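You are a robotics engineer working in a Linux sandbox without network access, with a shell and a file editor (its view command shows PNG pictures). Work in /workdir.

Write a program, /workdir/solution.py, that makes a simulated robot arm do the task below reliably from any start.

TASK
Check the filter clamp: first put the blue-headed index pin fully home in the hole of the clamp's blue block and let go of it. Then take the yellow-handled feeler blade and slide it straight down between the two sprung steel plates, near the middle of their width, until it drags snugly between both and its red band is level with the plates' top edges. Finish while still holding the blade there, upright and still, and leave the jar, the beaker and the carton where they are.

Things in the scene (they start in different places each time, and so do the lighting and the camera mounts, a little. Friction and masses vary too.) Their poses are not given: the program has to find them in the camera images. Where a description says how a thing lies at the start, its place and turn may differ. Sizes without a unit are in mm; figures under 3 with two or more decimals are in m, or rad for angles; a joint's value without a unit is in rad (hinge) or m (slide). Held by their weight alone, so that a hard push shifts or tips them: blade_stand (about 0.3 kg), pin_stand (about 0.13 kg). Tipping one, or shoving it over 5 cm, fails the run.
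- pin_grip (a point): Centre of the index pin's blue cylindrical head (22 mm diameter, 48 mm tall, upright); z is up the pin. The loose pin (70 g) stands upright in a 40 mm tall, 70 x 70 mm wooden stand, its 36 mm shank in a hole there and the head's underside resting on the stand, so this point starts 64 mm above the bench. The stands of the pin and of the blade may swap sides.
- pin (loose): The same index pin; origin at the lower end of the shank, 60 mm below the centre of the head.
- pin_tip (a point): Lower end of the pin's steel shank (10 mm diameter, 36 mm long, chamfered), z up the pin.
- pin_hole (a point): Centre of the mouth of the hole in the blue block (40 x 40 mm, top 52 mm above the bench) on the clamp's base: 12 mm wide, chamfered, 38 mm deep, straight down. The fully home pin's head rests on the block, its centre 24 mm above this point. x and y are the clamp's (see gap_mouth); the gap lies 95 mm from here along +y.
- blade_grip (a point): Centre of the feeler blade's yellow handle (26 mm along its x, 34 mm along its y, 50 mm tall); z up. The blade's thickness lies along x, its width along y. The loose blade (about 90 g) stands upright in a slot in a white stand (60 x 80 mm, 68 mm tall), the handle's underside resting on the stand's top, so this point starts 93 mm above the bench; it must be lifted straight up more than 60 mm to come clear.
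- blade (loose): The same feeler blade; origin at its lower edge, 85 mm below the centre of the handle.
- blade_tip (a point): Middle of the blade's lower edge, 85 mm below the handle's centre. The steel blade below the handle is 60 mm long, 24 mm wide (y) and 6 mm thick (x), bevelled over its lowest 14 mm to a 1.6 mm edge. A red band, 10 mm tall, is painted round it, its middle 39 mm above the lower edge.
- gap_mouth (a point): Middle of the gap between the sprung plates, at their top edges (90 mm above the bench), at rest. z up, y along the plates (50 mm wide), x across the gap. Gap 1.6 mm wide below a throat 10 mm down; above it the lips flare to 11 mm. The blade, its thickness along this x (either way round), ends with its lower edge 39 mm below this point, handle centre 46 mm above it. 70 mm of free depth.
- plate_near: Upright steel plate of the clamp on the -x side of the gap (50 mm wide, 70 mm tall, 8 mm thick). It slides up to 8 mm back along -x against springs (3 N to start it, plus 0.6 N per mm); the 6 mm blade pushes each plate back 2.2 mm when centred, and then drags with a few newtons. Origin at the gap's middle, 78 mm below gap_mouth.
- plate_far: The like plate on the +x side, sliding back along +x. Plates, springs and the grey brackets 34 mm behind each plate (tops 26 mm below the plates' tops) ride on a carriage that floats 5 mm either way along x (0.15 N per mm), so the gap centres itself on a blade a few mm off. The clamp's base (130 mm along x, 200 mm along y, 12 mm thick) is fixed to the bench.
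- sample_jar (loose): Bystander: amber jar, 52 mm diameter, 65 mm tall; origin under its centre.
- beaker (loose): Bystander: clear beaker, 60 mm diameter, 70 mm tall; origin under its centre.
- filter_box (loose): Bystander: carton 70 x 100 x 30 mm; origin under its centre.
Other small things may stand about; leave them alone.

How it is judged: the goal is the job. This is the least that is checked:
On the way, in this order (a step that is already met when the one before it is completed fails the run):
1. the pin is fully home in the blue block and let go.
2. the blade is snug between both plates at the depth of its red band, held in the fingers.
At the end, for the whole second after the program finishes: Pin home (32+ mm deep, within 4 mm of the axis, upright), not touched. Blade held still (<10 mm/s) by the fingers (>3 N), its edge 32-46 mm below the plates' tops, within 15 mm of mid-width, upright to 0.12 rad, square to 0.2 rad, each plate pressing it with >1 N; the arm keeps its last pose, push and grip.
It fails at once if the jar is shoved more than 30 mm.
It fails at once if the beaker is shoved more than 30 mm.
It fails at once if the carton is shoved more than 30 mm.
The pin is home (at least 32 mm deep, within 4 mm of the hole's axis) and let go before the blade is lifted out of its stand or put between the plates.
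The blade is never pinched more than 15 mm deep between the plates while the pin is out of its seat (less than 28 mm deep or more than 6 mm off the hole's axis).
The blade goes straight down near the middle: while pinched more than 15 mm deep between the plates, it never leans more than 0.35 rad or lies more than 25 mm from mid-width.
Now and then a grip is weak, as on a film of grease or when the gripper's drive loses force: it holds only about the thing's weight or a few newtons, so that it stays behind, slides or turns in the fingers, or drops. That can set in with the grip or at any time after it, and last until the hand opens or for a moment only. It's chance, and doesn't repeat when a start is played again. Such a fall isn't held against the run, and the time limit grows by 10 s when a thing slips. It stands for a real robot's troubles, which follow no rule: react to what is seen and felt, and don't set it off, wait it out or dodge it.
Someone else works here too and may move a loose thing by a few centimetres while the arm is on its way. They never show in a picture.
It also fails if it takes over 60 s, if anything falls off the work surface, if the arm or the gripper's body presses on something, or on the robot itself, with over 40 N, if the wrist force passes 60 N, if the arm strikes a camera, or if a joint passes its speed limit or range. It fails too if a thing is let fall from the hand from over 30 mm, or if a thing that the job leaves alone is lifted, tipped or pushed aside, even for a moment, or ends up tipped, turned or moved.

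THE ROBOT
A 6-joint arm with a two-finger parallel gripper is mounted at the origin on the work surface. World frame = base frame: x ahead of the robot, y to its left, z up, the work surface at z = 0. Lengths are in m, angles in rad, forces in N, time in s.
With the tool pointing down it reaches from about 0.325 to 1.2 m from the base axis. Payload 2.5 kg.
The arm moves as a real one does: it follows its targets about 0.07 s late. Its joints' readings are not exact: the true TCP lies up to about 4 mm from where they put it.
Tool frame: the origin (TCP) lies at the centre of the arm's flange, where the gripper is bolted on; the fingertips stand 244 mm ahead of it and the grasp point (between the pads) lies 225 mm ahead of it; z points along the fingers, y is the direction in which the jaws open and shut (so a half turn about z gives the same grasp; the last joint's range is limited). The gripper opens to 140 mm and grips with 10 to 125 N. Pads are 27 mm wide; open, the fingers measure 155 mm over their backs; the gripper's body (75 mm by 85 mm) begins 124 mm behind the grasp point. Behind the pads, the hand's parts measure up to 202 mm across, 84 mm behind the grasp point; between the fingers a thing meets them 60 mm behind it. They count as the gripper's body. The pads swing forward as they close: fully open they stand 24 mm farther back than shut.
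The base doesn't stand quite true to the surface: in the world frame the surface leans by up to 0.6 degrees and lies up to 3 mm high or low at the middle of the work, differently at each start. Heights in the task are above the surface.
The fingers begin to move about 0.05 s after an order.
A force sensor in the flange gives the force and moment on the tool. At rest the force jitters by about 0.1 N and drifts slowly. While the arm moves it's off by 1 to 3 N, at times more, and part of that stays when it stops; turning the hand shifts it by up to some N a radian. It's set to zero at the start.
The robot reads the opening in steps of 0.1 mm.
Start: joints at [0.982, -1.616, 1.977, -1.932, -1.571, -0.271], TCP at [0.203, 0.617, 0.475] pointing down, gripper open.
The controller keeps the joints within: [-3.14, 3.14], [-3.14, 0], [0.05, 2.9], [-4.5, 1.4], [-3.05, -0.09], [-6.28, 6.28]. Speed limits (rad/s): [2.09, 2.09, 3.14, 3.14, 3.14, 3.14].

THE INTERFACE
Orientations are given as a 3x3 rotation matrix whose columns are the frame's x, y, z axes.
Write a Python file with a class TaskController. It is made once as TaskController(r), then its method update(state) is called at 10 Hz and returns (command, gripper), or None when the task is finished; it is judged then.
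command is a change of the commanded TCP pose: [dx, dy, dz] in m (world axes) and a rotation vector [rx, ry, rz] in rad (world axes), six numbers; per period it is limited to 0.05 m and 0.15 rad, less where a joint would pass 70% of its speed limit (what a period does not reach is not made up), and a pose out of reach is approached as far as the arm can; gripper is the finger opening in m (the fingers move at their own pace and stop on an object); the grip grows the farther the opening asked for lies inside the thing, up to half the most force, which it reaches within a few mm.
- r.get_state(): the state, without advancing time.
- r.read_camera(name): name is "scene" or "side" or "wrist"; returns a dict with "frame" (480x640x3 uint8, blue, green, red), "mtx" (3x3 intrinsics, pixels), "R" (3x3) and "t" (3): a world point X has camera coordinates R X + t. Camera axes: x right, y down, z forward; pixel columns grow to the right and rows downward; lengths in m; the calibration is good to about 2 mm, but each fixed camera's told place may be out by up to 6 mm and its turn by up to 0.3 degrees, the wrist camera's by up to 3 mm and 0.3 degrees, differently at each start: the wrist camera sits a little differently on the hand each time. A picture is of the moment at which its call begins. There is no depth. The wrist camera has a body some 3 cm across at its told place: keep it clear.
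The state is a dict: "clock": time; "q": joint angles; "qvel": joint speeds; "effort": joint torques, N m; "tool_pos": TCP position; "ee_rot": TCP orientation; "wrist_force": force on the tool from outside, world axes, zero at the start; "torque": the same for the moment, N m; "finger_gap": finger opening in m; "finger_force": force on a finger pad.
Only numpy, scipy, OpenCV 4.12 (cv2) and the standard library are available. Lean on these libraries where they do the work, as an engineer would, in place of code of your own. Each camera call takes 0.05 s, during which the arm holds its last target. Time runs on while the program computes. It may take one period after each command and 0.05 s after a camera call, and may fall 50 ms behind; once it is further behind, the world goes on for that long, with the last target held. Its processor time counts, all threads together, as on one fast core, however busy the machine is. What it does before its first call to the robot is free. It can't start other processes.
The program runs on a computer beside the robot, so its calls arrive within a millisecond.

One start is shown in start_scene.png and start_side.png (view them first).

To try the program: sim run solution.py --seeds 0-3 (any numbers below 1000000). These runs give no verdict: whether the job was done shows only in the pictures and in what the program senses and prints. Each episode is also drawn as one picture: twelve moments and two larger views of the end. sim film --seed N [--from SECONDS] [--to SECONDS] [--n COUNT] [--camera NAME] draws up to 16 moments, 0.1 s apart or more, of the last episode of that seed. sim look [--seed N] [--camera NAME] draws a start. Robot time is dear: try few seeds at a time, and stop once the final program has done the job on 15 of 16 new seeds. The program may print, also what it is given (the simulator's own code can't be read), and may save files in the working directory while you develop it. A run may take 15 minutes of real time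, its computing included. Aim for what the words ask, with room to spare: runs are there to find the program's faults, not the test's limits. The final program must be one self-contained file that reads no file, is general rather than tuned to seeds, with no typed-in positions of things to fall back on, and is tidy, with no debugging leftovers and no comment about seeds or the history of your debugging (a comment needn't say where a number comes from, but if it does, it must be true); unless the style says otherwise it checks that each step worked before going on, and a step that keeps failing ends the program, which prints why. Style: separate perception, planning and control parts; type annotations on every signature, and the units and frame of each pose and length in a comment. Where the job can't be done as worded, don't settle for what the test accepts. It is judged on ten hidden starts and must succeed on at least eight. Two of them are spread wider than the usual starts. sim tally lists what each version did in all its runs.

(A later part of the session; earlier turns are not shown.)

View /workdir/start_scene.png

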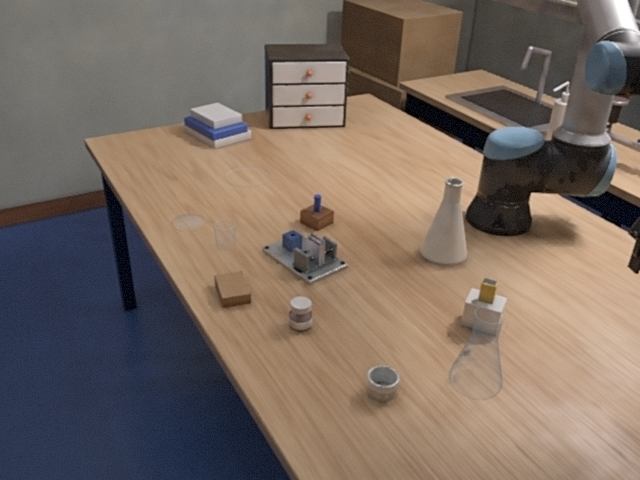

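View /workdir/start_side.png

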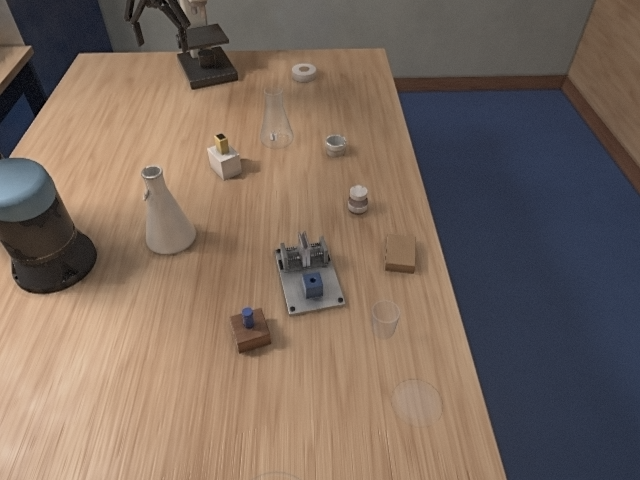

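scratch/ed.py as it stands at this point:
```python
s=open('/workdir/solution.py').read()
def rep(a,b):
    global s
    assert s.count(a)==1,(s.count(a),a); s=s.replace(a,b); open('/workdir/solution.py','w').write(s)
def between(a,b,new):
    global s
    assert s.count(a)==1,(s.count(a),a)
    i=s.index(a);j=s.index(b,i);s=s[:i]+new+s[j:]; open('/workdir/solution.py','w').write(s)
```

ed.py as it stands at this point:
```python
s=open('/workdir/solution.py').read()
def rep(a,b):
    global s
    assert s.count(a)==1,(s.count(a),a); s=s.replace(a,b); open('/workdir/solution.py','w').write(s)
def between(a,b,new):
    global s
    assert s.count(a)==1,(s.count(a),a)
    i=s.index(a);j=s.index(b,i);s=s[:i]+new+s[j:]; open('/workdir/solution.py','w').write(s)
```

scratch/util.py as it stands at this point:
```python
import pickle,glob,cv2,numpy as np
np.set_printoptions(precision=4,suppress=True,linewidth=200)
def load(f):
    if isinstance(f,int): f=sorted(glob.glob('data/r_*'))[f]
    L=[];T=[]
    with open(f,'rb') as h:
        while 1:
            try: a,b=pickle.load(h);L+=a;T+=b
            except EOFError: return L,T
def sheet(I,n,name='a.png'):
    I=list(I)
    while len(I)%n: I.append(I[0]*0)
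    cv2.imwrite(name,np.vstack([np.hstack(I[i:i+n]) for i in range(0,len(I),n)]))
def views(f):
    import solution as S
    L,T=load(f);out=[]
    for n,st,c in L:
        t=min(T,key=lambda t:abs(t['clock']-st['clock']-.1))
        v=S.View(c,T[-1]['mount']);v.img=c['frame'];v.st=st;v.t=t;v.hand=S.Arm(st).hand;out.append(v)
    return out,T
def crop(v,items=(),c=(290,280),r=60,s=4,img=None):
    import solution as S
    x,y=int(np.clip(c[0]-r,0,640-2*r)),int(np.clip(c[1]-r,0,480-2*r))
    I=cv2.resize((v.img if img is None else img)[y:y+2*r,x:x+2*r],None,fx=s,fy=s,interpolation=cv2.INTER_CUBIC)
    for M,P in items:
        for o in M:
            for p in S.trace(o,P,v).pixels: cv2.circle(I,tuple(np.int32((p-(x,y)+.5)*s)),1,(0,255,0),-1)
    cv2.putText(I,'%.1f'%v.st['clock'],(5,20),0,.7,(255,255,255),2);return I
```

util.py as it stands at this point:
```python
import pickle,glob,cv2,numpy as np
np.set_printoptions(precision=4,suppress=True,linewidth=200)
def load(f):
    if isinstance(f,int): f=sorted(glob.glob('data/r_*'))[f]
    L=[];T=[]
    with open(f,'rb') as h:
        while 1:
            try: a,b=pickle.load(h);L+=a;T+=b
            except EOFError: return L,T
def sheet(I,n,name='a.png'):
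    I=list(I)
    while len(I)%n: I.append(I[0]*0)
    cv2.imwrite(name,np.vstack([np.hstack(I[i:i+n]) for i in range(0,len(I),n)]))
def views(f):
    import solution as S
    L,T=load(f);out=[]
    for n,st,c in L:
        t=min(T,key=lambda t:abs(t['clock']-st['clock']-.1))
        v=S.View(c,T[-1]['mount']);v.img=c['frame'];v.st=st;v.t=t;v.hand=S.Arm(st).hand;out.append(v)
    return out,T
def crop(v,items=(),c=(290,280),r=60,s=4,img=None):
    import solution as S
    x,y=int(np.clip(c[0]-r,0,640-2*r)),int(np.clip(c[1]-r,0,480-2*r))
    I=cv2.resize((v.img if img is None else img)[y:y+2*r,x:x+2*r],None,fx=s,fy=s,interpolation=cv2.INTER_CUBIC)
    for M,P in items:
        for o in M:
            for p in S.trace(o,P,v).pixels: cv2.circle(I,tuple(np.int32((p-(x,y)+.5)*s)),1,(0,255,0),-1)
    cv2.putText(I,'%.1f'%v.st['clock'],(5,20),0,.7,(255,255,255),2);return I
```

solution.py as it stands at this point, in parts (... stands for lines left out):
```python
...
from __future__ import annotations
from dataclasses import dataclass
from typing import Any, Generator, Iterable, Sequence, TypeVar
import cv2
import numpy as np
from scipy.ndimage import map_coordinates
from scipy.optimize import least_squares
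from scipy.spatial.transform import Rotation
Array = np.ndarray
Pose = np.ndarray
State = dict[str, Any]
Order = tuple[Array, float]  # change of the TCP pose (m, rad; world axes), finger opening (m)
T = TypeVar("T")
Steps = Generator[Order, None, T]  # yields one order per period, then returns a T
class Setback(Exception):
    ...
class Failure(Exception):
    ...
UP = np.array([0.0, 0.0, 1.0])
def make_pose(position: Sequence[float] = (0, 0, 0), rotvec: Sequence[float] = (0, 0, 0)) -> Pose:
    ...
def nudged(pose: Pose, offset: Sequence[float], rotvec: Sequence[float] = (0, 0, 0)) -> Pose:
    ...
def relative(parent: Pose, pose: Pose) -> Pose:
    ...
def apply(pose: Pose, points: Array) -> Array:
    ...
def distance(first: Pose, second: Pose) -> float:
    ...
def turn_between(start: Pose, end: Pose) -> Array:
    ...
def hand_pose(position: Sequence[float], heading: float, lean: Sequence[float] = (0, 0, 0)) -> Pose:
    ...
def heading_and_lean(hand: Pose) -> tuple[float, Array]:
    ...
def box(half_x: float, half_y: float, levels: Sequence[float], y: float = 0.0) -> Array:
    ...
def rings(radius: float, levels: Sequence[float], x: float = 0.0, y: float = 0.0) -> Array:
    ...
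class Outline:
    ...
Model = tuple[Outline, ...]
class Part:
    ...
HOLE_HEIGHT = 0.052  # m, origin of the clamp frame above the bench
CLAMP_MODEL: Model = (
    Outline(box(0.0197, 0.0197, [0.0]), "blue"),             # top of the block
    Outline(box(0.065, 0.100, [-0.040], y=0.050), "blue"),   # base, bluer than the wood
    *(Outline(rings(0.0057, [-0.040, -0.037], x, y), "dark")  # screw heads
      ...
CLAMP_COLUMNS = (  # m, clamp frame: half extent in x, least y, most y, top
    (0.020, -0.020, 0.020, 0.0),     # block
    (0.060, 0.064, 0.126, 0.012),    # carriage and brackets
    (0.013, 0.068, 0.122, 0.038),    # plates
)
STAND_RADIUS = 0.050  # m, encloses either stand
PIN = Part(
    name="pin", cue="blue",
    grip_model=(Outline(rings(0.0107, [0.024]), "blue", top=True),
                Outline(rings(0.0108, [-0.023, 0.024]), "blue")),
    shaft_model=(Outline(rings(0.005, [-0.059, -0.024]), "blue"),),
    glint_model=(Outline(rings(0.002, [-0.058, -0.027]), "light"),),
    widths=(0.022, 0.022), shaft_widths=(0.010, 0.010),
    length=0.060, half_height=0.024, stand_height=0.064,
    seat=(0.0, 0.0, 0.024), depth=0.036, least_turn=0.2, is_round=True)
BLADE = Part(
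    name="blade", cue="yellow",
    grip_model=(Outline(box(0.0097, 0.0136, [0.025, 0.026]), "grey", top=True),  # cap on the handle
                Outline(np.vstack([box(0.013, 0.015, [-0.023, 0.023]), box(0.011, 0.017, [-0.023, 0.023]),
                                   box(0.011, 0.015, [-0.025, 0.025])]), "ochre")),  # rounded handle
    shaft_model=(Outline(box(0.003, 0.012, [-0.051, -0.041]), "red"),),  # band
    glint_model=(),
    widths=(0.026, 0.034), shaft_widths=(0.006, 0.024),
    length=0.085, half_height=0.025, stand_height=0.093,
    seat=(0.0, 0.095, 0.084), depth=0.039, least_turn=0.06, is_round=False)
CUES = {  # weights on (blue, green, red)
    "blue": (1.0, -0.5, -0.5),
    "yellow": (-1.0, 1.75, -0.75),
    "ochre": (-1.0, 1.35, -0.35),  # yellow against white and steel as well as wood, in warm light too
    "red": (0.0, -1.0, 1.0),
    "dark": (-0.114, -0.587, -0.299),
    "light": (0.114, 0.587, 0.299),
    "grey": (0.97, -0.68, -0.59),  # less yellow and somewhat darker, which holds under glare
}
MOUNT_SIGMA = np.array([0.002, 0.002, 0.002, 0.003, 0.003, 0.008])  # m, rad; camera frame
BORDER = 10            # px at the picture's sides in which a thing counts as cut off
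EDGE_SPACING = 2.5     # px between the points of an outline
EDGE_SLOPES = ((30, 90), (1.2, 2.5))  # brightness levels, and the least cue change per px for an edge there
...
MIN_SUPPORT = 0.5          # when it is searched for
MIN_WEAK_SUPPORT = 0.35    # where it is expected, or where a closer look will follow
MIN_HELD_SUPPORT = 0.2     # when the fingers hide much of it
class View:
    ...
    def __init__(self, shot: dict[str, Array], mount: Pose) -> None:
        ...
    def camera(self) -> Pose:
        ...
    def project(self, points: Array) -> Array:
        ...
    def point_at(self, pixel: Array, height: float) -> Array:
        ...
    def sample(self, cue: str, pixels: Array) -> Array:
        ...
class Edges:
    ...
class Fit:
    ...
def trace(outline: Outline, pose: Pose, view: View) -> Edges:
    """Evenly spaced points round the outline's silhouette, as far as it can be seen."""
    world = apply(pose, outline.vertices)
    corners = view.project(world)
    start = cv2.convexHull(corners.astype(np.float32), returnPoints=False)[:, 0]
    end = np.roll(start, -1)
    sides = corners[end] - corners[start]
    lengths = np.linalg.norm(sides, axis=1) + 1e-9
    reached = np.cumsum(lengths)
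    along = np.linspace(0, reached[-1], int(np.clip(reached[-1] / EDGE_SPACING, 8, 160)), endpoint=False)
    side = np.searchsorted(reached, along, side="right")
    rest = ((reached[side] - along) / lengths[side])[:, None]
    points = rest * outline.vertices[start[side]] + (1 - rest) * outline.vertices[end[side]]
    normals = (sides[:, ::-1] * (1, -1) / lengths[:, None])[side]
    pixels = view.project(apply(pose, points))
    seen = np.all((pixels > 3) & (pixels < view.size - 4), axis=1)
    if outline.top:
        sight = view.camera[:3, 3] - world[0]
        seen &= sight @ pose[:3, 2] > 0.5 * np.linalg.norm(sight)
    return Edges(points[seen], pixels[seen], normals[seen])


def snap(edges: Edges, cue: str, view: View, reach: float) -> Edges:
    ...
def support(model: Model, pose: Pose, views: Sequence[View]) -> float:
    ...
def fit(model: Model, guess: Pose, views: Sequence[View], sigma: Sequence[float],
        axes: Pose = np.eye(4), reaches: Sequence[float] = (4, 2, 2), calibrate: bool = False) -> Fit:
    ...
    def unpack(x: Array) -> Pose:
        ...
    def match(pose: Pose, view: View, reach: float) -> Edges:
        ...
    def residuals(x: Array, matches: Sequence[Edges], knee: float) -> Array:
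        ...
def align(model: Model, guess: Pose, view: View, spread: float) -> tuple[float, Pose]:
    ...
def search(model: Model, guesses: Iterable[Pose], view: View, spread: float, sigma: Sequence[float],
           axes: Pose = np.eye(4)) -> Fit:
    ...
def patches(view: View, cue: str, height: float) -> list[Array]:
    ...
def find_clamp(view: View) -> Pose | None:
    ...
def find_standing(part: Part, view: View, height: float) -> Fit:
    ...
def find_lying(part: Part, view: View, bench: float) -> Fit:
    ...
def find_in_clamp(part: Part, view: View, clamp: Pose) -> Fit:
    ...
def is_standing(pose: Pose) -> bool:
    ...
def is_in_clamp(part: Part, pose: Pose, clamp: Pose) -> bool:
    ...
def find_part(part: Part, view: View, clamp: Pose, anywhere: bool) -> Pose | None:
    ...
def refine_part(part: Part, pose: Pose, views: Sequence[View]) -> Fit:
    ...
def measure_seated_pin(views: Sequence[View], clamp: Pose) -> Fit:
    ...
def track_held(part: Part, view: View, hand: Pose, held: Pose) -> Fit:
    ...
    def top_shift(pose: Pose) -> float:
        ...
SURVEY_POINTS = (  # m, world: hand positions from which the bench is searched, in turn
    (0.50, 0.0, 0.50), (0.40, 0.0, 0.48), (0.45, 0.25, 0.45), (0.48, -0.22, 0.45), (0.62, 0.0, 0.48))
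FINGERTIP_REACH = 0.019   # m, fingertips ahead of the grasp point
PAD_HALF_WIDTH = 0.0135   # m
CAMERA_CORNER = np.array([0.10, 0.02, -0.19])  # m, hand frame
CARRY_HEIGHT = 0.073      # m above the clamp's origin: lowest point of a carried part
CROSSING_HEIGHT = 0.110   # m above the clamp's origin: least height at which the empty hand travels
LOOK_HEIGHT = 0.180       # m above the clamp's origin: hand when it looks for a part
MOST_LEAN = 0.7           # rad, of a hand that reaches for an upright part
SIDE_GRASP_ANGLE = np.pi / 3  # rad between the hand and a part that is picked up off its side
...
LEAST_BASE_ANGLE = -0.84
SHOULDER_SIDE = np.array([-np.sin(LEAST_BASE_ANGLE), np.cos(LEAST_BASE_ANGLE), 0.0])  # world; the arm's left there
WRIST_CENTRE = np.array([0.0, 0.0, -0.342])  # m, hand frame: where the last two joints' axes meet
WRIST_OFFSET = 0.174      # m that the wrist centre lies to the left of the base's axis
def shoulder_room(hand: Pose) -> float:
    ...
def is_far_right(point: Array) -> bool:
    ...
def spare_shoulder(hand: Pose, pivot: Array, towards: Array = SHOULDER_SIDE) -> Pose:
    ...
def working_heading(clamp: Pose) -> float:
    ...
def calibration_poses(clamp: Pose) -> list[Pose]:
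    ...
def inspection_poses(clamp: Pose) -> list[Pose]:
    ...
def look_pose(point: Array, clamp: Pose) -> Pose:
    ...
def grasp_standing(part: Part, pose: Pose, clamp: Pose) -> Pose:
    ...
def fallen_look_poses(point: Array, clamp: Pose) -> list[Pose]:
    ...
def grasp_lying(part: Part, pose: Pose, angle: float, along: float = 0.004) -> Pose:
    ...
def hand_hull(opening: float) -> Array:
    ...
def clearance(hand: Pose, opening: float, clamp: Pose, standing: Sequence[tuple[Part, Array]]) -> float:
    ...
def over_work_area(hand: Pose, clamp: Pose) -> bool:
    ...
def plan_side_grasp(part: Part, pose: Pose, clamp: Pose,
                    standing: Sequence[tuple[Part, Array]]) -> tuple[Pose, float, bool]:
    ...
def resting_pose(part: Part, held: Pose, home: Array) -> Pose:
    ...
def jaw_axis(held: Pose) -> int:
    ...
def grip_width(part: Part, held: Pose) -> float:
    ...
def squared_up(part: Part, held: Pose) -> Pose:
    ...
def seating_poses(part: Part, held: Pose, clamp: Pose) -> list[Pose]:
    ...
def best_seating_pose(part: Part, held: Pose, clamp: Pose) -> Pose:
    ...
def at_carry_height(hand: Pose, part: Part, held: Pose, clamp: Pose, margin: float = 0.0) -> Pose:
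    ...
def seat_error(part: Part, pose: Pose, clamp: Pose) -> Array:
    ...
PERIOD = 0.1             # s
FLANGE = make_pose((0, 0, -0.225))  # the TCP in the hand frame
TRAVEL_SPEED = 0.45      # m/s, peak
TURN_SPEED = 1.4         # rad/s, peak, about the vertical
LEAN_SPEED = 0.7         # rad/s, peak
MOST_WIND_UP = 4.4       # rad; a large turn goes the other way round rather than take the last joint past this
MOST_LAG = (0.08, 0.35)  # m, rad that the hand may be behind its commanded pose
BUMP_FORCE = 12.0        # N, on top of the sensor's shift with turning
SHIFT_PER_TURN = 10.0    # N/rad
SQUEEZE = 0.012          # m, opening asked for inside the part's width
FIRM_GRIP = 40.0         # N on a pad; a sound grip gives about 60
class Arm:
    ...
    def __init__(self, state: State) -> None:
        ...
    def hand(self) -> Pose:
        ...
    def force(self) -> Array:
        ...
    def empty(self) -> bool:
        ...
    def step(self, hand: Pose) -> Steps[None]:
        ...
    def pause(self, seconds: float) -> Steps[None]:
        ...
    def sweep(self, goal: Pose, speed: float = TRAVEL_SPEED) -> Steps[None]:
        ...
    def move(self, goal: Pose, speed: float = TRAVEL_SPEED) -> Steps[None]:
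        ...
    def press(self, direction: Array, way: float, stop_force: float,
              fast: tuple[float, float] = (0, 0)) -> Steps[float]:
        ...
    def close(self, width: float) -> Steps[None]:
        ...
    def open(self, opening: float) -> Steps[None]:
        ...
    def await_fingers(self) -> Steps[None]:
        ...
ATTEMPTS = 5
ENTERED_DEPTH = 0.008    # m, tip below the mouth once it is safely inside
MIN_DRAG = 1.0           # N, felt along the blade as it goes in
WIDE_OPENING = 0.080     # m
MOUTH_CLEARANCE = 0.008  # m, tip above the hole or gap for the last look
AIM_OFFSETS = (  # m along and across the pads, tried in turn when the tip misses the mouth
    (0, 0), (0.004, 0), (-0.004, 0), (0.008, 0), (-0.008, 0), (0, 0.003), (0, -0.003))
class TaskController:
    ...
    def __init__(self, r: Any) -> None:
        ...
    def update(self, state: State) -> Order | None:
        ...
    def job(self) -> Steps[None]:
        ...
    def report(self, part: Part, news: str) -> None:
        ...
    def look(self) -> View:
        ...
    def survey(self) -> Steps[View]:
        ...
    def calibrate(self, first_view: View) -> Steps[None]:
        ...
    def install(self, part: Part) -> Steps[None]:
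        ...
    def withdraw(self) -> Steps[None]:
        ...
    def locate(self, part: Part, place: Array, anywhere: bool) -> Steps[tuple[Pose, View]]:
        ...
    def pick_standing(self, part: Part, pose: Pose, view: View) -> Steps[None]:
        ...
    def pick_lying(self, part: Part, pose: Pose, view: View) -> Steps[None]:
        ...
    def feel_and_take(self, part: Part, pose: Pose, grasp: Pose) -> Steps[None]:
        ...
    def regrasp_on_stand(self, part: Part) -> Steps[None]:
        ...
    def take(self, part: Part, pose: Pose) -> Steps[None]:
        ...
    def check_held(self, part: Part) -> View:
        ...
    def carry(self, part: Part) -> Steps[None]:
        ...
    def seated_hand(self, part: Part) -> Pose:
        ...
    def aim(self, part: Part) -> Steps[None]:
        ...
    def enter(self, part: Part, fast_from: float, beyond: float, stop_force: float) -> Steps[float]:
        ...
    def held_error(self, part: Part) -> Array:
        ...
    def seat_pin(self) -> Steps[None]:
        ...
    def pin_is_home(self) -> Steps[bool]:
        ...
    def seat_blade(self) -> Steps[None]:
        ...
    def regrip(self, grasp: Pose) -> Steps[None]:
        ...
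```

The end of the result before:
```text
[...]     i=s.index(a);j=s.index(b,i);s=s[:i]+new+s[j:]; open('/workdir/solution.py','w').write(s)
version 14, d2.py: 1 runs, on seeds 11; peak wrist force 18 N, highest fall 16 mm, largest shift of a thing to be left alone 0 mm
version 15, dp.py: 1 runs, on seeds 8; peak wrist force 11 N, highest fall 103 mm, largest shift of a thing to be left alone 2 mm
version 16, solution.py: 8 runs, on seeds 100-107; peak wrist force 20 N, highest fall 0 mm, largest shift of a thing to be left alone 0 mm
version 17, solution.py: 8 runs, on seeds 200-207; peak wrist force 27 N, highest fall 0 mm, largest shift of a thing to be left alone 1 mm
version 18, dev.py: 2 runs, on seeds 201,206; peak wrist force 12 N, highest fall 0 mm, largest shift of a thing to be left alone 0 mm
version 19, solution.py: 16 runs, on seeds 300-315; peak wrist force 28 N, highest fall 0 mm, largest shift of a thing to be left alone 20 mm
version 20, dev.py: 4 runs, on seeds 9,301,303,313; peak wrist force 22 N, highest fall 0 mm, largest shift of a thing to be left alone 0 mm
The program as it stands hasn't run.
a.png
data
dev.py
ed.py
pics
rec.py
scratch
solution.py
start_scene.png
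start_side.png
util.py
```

```bash
cd /workdir && grep -n "def aim" solution.py | cut -d: -f1 | xargs -I{} sed -n '{},$p' solution.py; ls data
```

```bash
cd /workdir && python3 - <<'E'
from ed import *
rep("seen &= sight @ pose[:3, 2] > 0.5 * np.linalg.norm(sight)","seen &= sight @ pose[:3, 2] > 0.3 * np.linalg.norm(sight)")
E
python3 - <<'E'
import sys;sys.path.insert(0,'/workdir')
from util import *
import solution as S
V,T=views('data/r_1799220096162118024.pkl')
I=[]
for v in V:
    if v.t['gripping'] and v.st['clock']>18:
        h=v.t['held']; P=v.hand@h
        f=S.track_held(S.BLADE,v,v.hand,h)
        sight=v.camera[:3,3]-P[:3,3]
        print(round(v.st['clock'],1),[round(S.support((o,),P,[v]),2) for o in S.BLADE.grip_model+S.BLADE.shaft_model],round(f.support,2),(f.pose[:3,3]-h[:3,3])*1e3,sight@P[:3,2]/np.linalg.norm(sight))
        I.append(crop(v,[(S.BLADE.grip_model+S.BLADE.shaft_model,P)],r=70,s=3))
sheet(I[:6],3)
E
```

```text
    def aim(self, part: Part) -> Steps[None]:
        """Bring the tip just over the mouth, seeing it and the clamp in one picture."""
        lift = (part.depth + MOUTH_CLEARANCE) * self.clamp[:3, 2]
        yield from self.arm.move(nudged(self.seated_hand(part), lift), 0.2)
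        view = self.check_held(part)
        leaning = self.arm.target[2, 2] > -0.9
        found = fit(CLAMP_MODEL, self.clamp, [view], (0.003, 0.003, 0.003 * leaning, 0, 0, 0.01))
        if found.support > MIN_HELD_SUPPORT:
            self.clamp = found.pose

    def enter(self, part: Part, fast_from: float, beyond: float, stop_force: float) -> Steps[float]:
        """Press the part in from over the mouth, shifting the aim until its tip has gone in.

        It goes faster once fast_from (m) deep, and up to beyond (m) past its place or until
        it meets stop_force (N). Returns the resistance (N) felt on the way.
        """
        yield from self.aim(part)
        up, way = self.clamp[:3, 2], part.depth + MOUTH_CLEARANCE
        for along, across in AIM_OFFSETS:
            goal = self.seated_hand(part)
            shift = along * np.cross(goal[:3, 1], up) + across * goal[:3, 1]
            yield from self.arm.move(nudged(goal, way * up + shift), 0.1)
            felt = yield from self.arm.press(-up, way + beyond, stop_force, (MOUTH_CLEARANCE + fast_from, way - 0.005))
            short = self.held_error(part)[2]
            if short < part.depth - ENTERED_DEPTH:
                return felt
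            self.report(part, f"it stopped {short * 1e3:.0f} mm short; aiming again")
            yield from self.arm.move(nudged(self.arm.target, (way - short) * up), 0.1)
        raise Failure(f"the {part.name} does not go into the clamp")

    def held_error(self, part: Part) -> Array:
        """Look how far (m, clamp frame) the held part's tip is from where it belongs."""
        self.check_held(part)
        return seat_error(part, self.arm.hand @ self.held, self.clamp)

    def seat_pin(self) -> Steps[None]:
        """Feel the pin down into its hole, let go, and see that it is home."""
        yield from self.enter(PIN, fast_from=0.007, beyond=0.004, stop_force=6.0)
        yield from self.arm.open(0.05)
        if not (yield from self.pin_is_home()):
            raise Setback("it is not home")

    def pin_is_home(self) -> Steps[bool]:
        """Stand back and look whether the pin's head is down on the block."""
        yield from self.withdraw()
        views = []
        for pose in inspection_poses(self.clamp):
            yield from self.arm.move(pose)
            views.append(self.look())
        found = measure_seated_pin(views, self.clamp)
        error = seat_error(PIN, found.pose, self.clamp)
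        self.report(PIN, f"let go, and seen {np.round(error * 1e3, 1)} mm from home")
        return bool(found.support > MIN_WEAK_SUPPORT and error[2] < 0.003 and np.linalg.norm(error[:2]) < 0.004)

    def seat_blade(self) -> Steps[None]:
        """Slide the blade down to its band, with a look on the way; take it again if it slides in the fingers."""
        grasp = self.held  # hand frame
        drag = yield from self.enter(BLADE, fast_from=0.020, beyond=-0.014, stop_force=12.0)
        down = -self.clamp[:3, 2]
        for _ in range(ATTEMPTS):
            error = self.held_error(BLADE)
            lean = np.arccos(min((self.arm.hand @ self.held)[:3, 2] @ -down, 1.0))
            self.report(BLADE, f"seen {np.round(error * 1e3, 1)} mm from its place, "
                               f"leaning {lean:.2f} rad, after dragging with {drag:.1f} N")
            if np.abs(error).max() < 0.003 and lean < 0.05 and self.arm.state["finger_force"] > 10:
                if drag < MIN_DRAG:
                    raise Setback("the plates did not drag on it")
                return
            if distance(self.held, grasp) > 0.002 or self.arm.state["finger_force"] < FIRM_GRIP:
                yield from self.regrip(grasp)
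            way = max(seat_error(BLADE, self.arm.hand @ self.held, self.clamp)[2], 0.0)
            yield from self.arm.move(nudged(self.seated_hand(BLADE), -way * down), 0.05)
            drag = max(drag, (yield from self.arm.press(down, way, 12.0, fast=(0, way - 0.004))))
        raise Failure("the blade does not stay at the depth of its band")

    def regrip(self, grasp: Pose) -> Steps[None]:
        """Take the blade afresh, as it was first held (hand frame), while it stands in the gap."""
        pose = self.arm.hand @ self.held
        yield from self.arm.open(grip_width(BLADE, self.held) + 0.008)
        yield from self.arm.move(nudged(self.arm.target, pose[:3, 3] - (self.arm.hand @ grasp)[:3, 3]), 0.1)
        yield from self.take(BLADE, pose)
r_1799220095896197568.pkl
r_1799220096162118024.pkl
r_1799220096175460554.pkl
r_1799220096210622946.pkl
```

```text
19.5 [0.22, 0.0, 0.0] 0.11 [-0.  0. -0.] 0.9253841232833551
26.9 [0.92, 0.44, 0.0] 0.68 [0. 0. 0.] 0.595333107968933
27.4 [0.9, 0.48, 0.14] 0.69 [-0.  0.  0.] 0.595352732088701
28.3 [0.92, 0.51, 0.31] 0.72 [ 0.  0. -0.] 0.5953388216961516
32.0 [0.92, 0.19, 0.25] 0.55 [ 0. -0.  0.] 0.5953873804971354
32.6 [0.92, 0.19, 0.25] 0.55 [-0. -0.  0.] 0.5952934405619352
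33.1 [0.9, 0.19, 0.28] 0.54 [ 0.  0. -0.] 0.5953199062154214
33.6 [0.9, 0.19, 0.28] 0.54 [ 0.  0. -0.] 0.5953414750967247
34.1 [0.92, 0.18, 0.25] 0.55 [-0.  0. -0.] 0.5953121629721236
```

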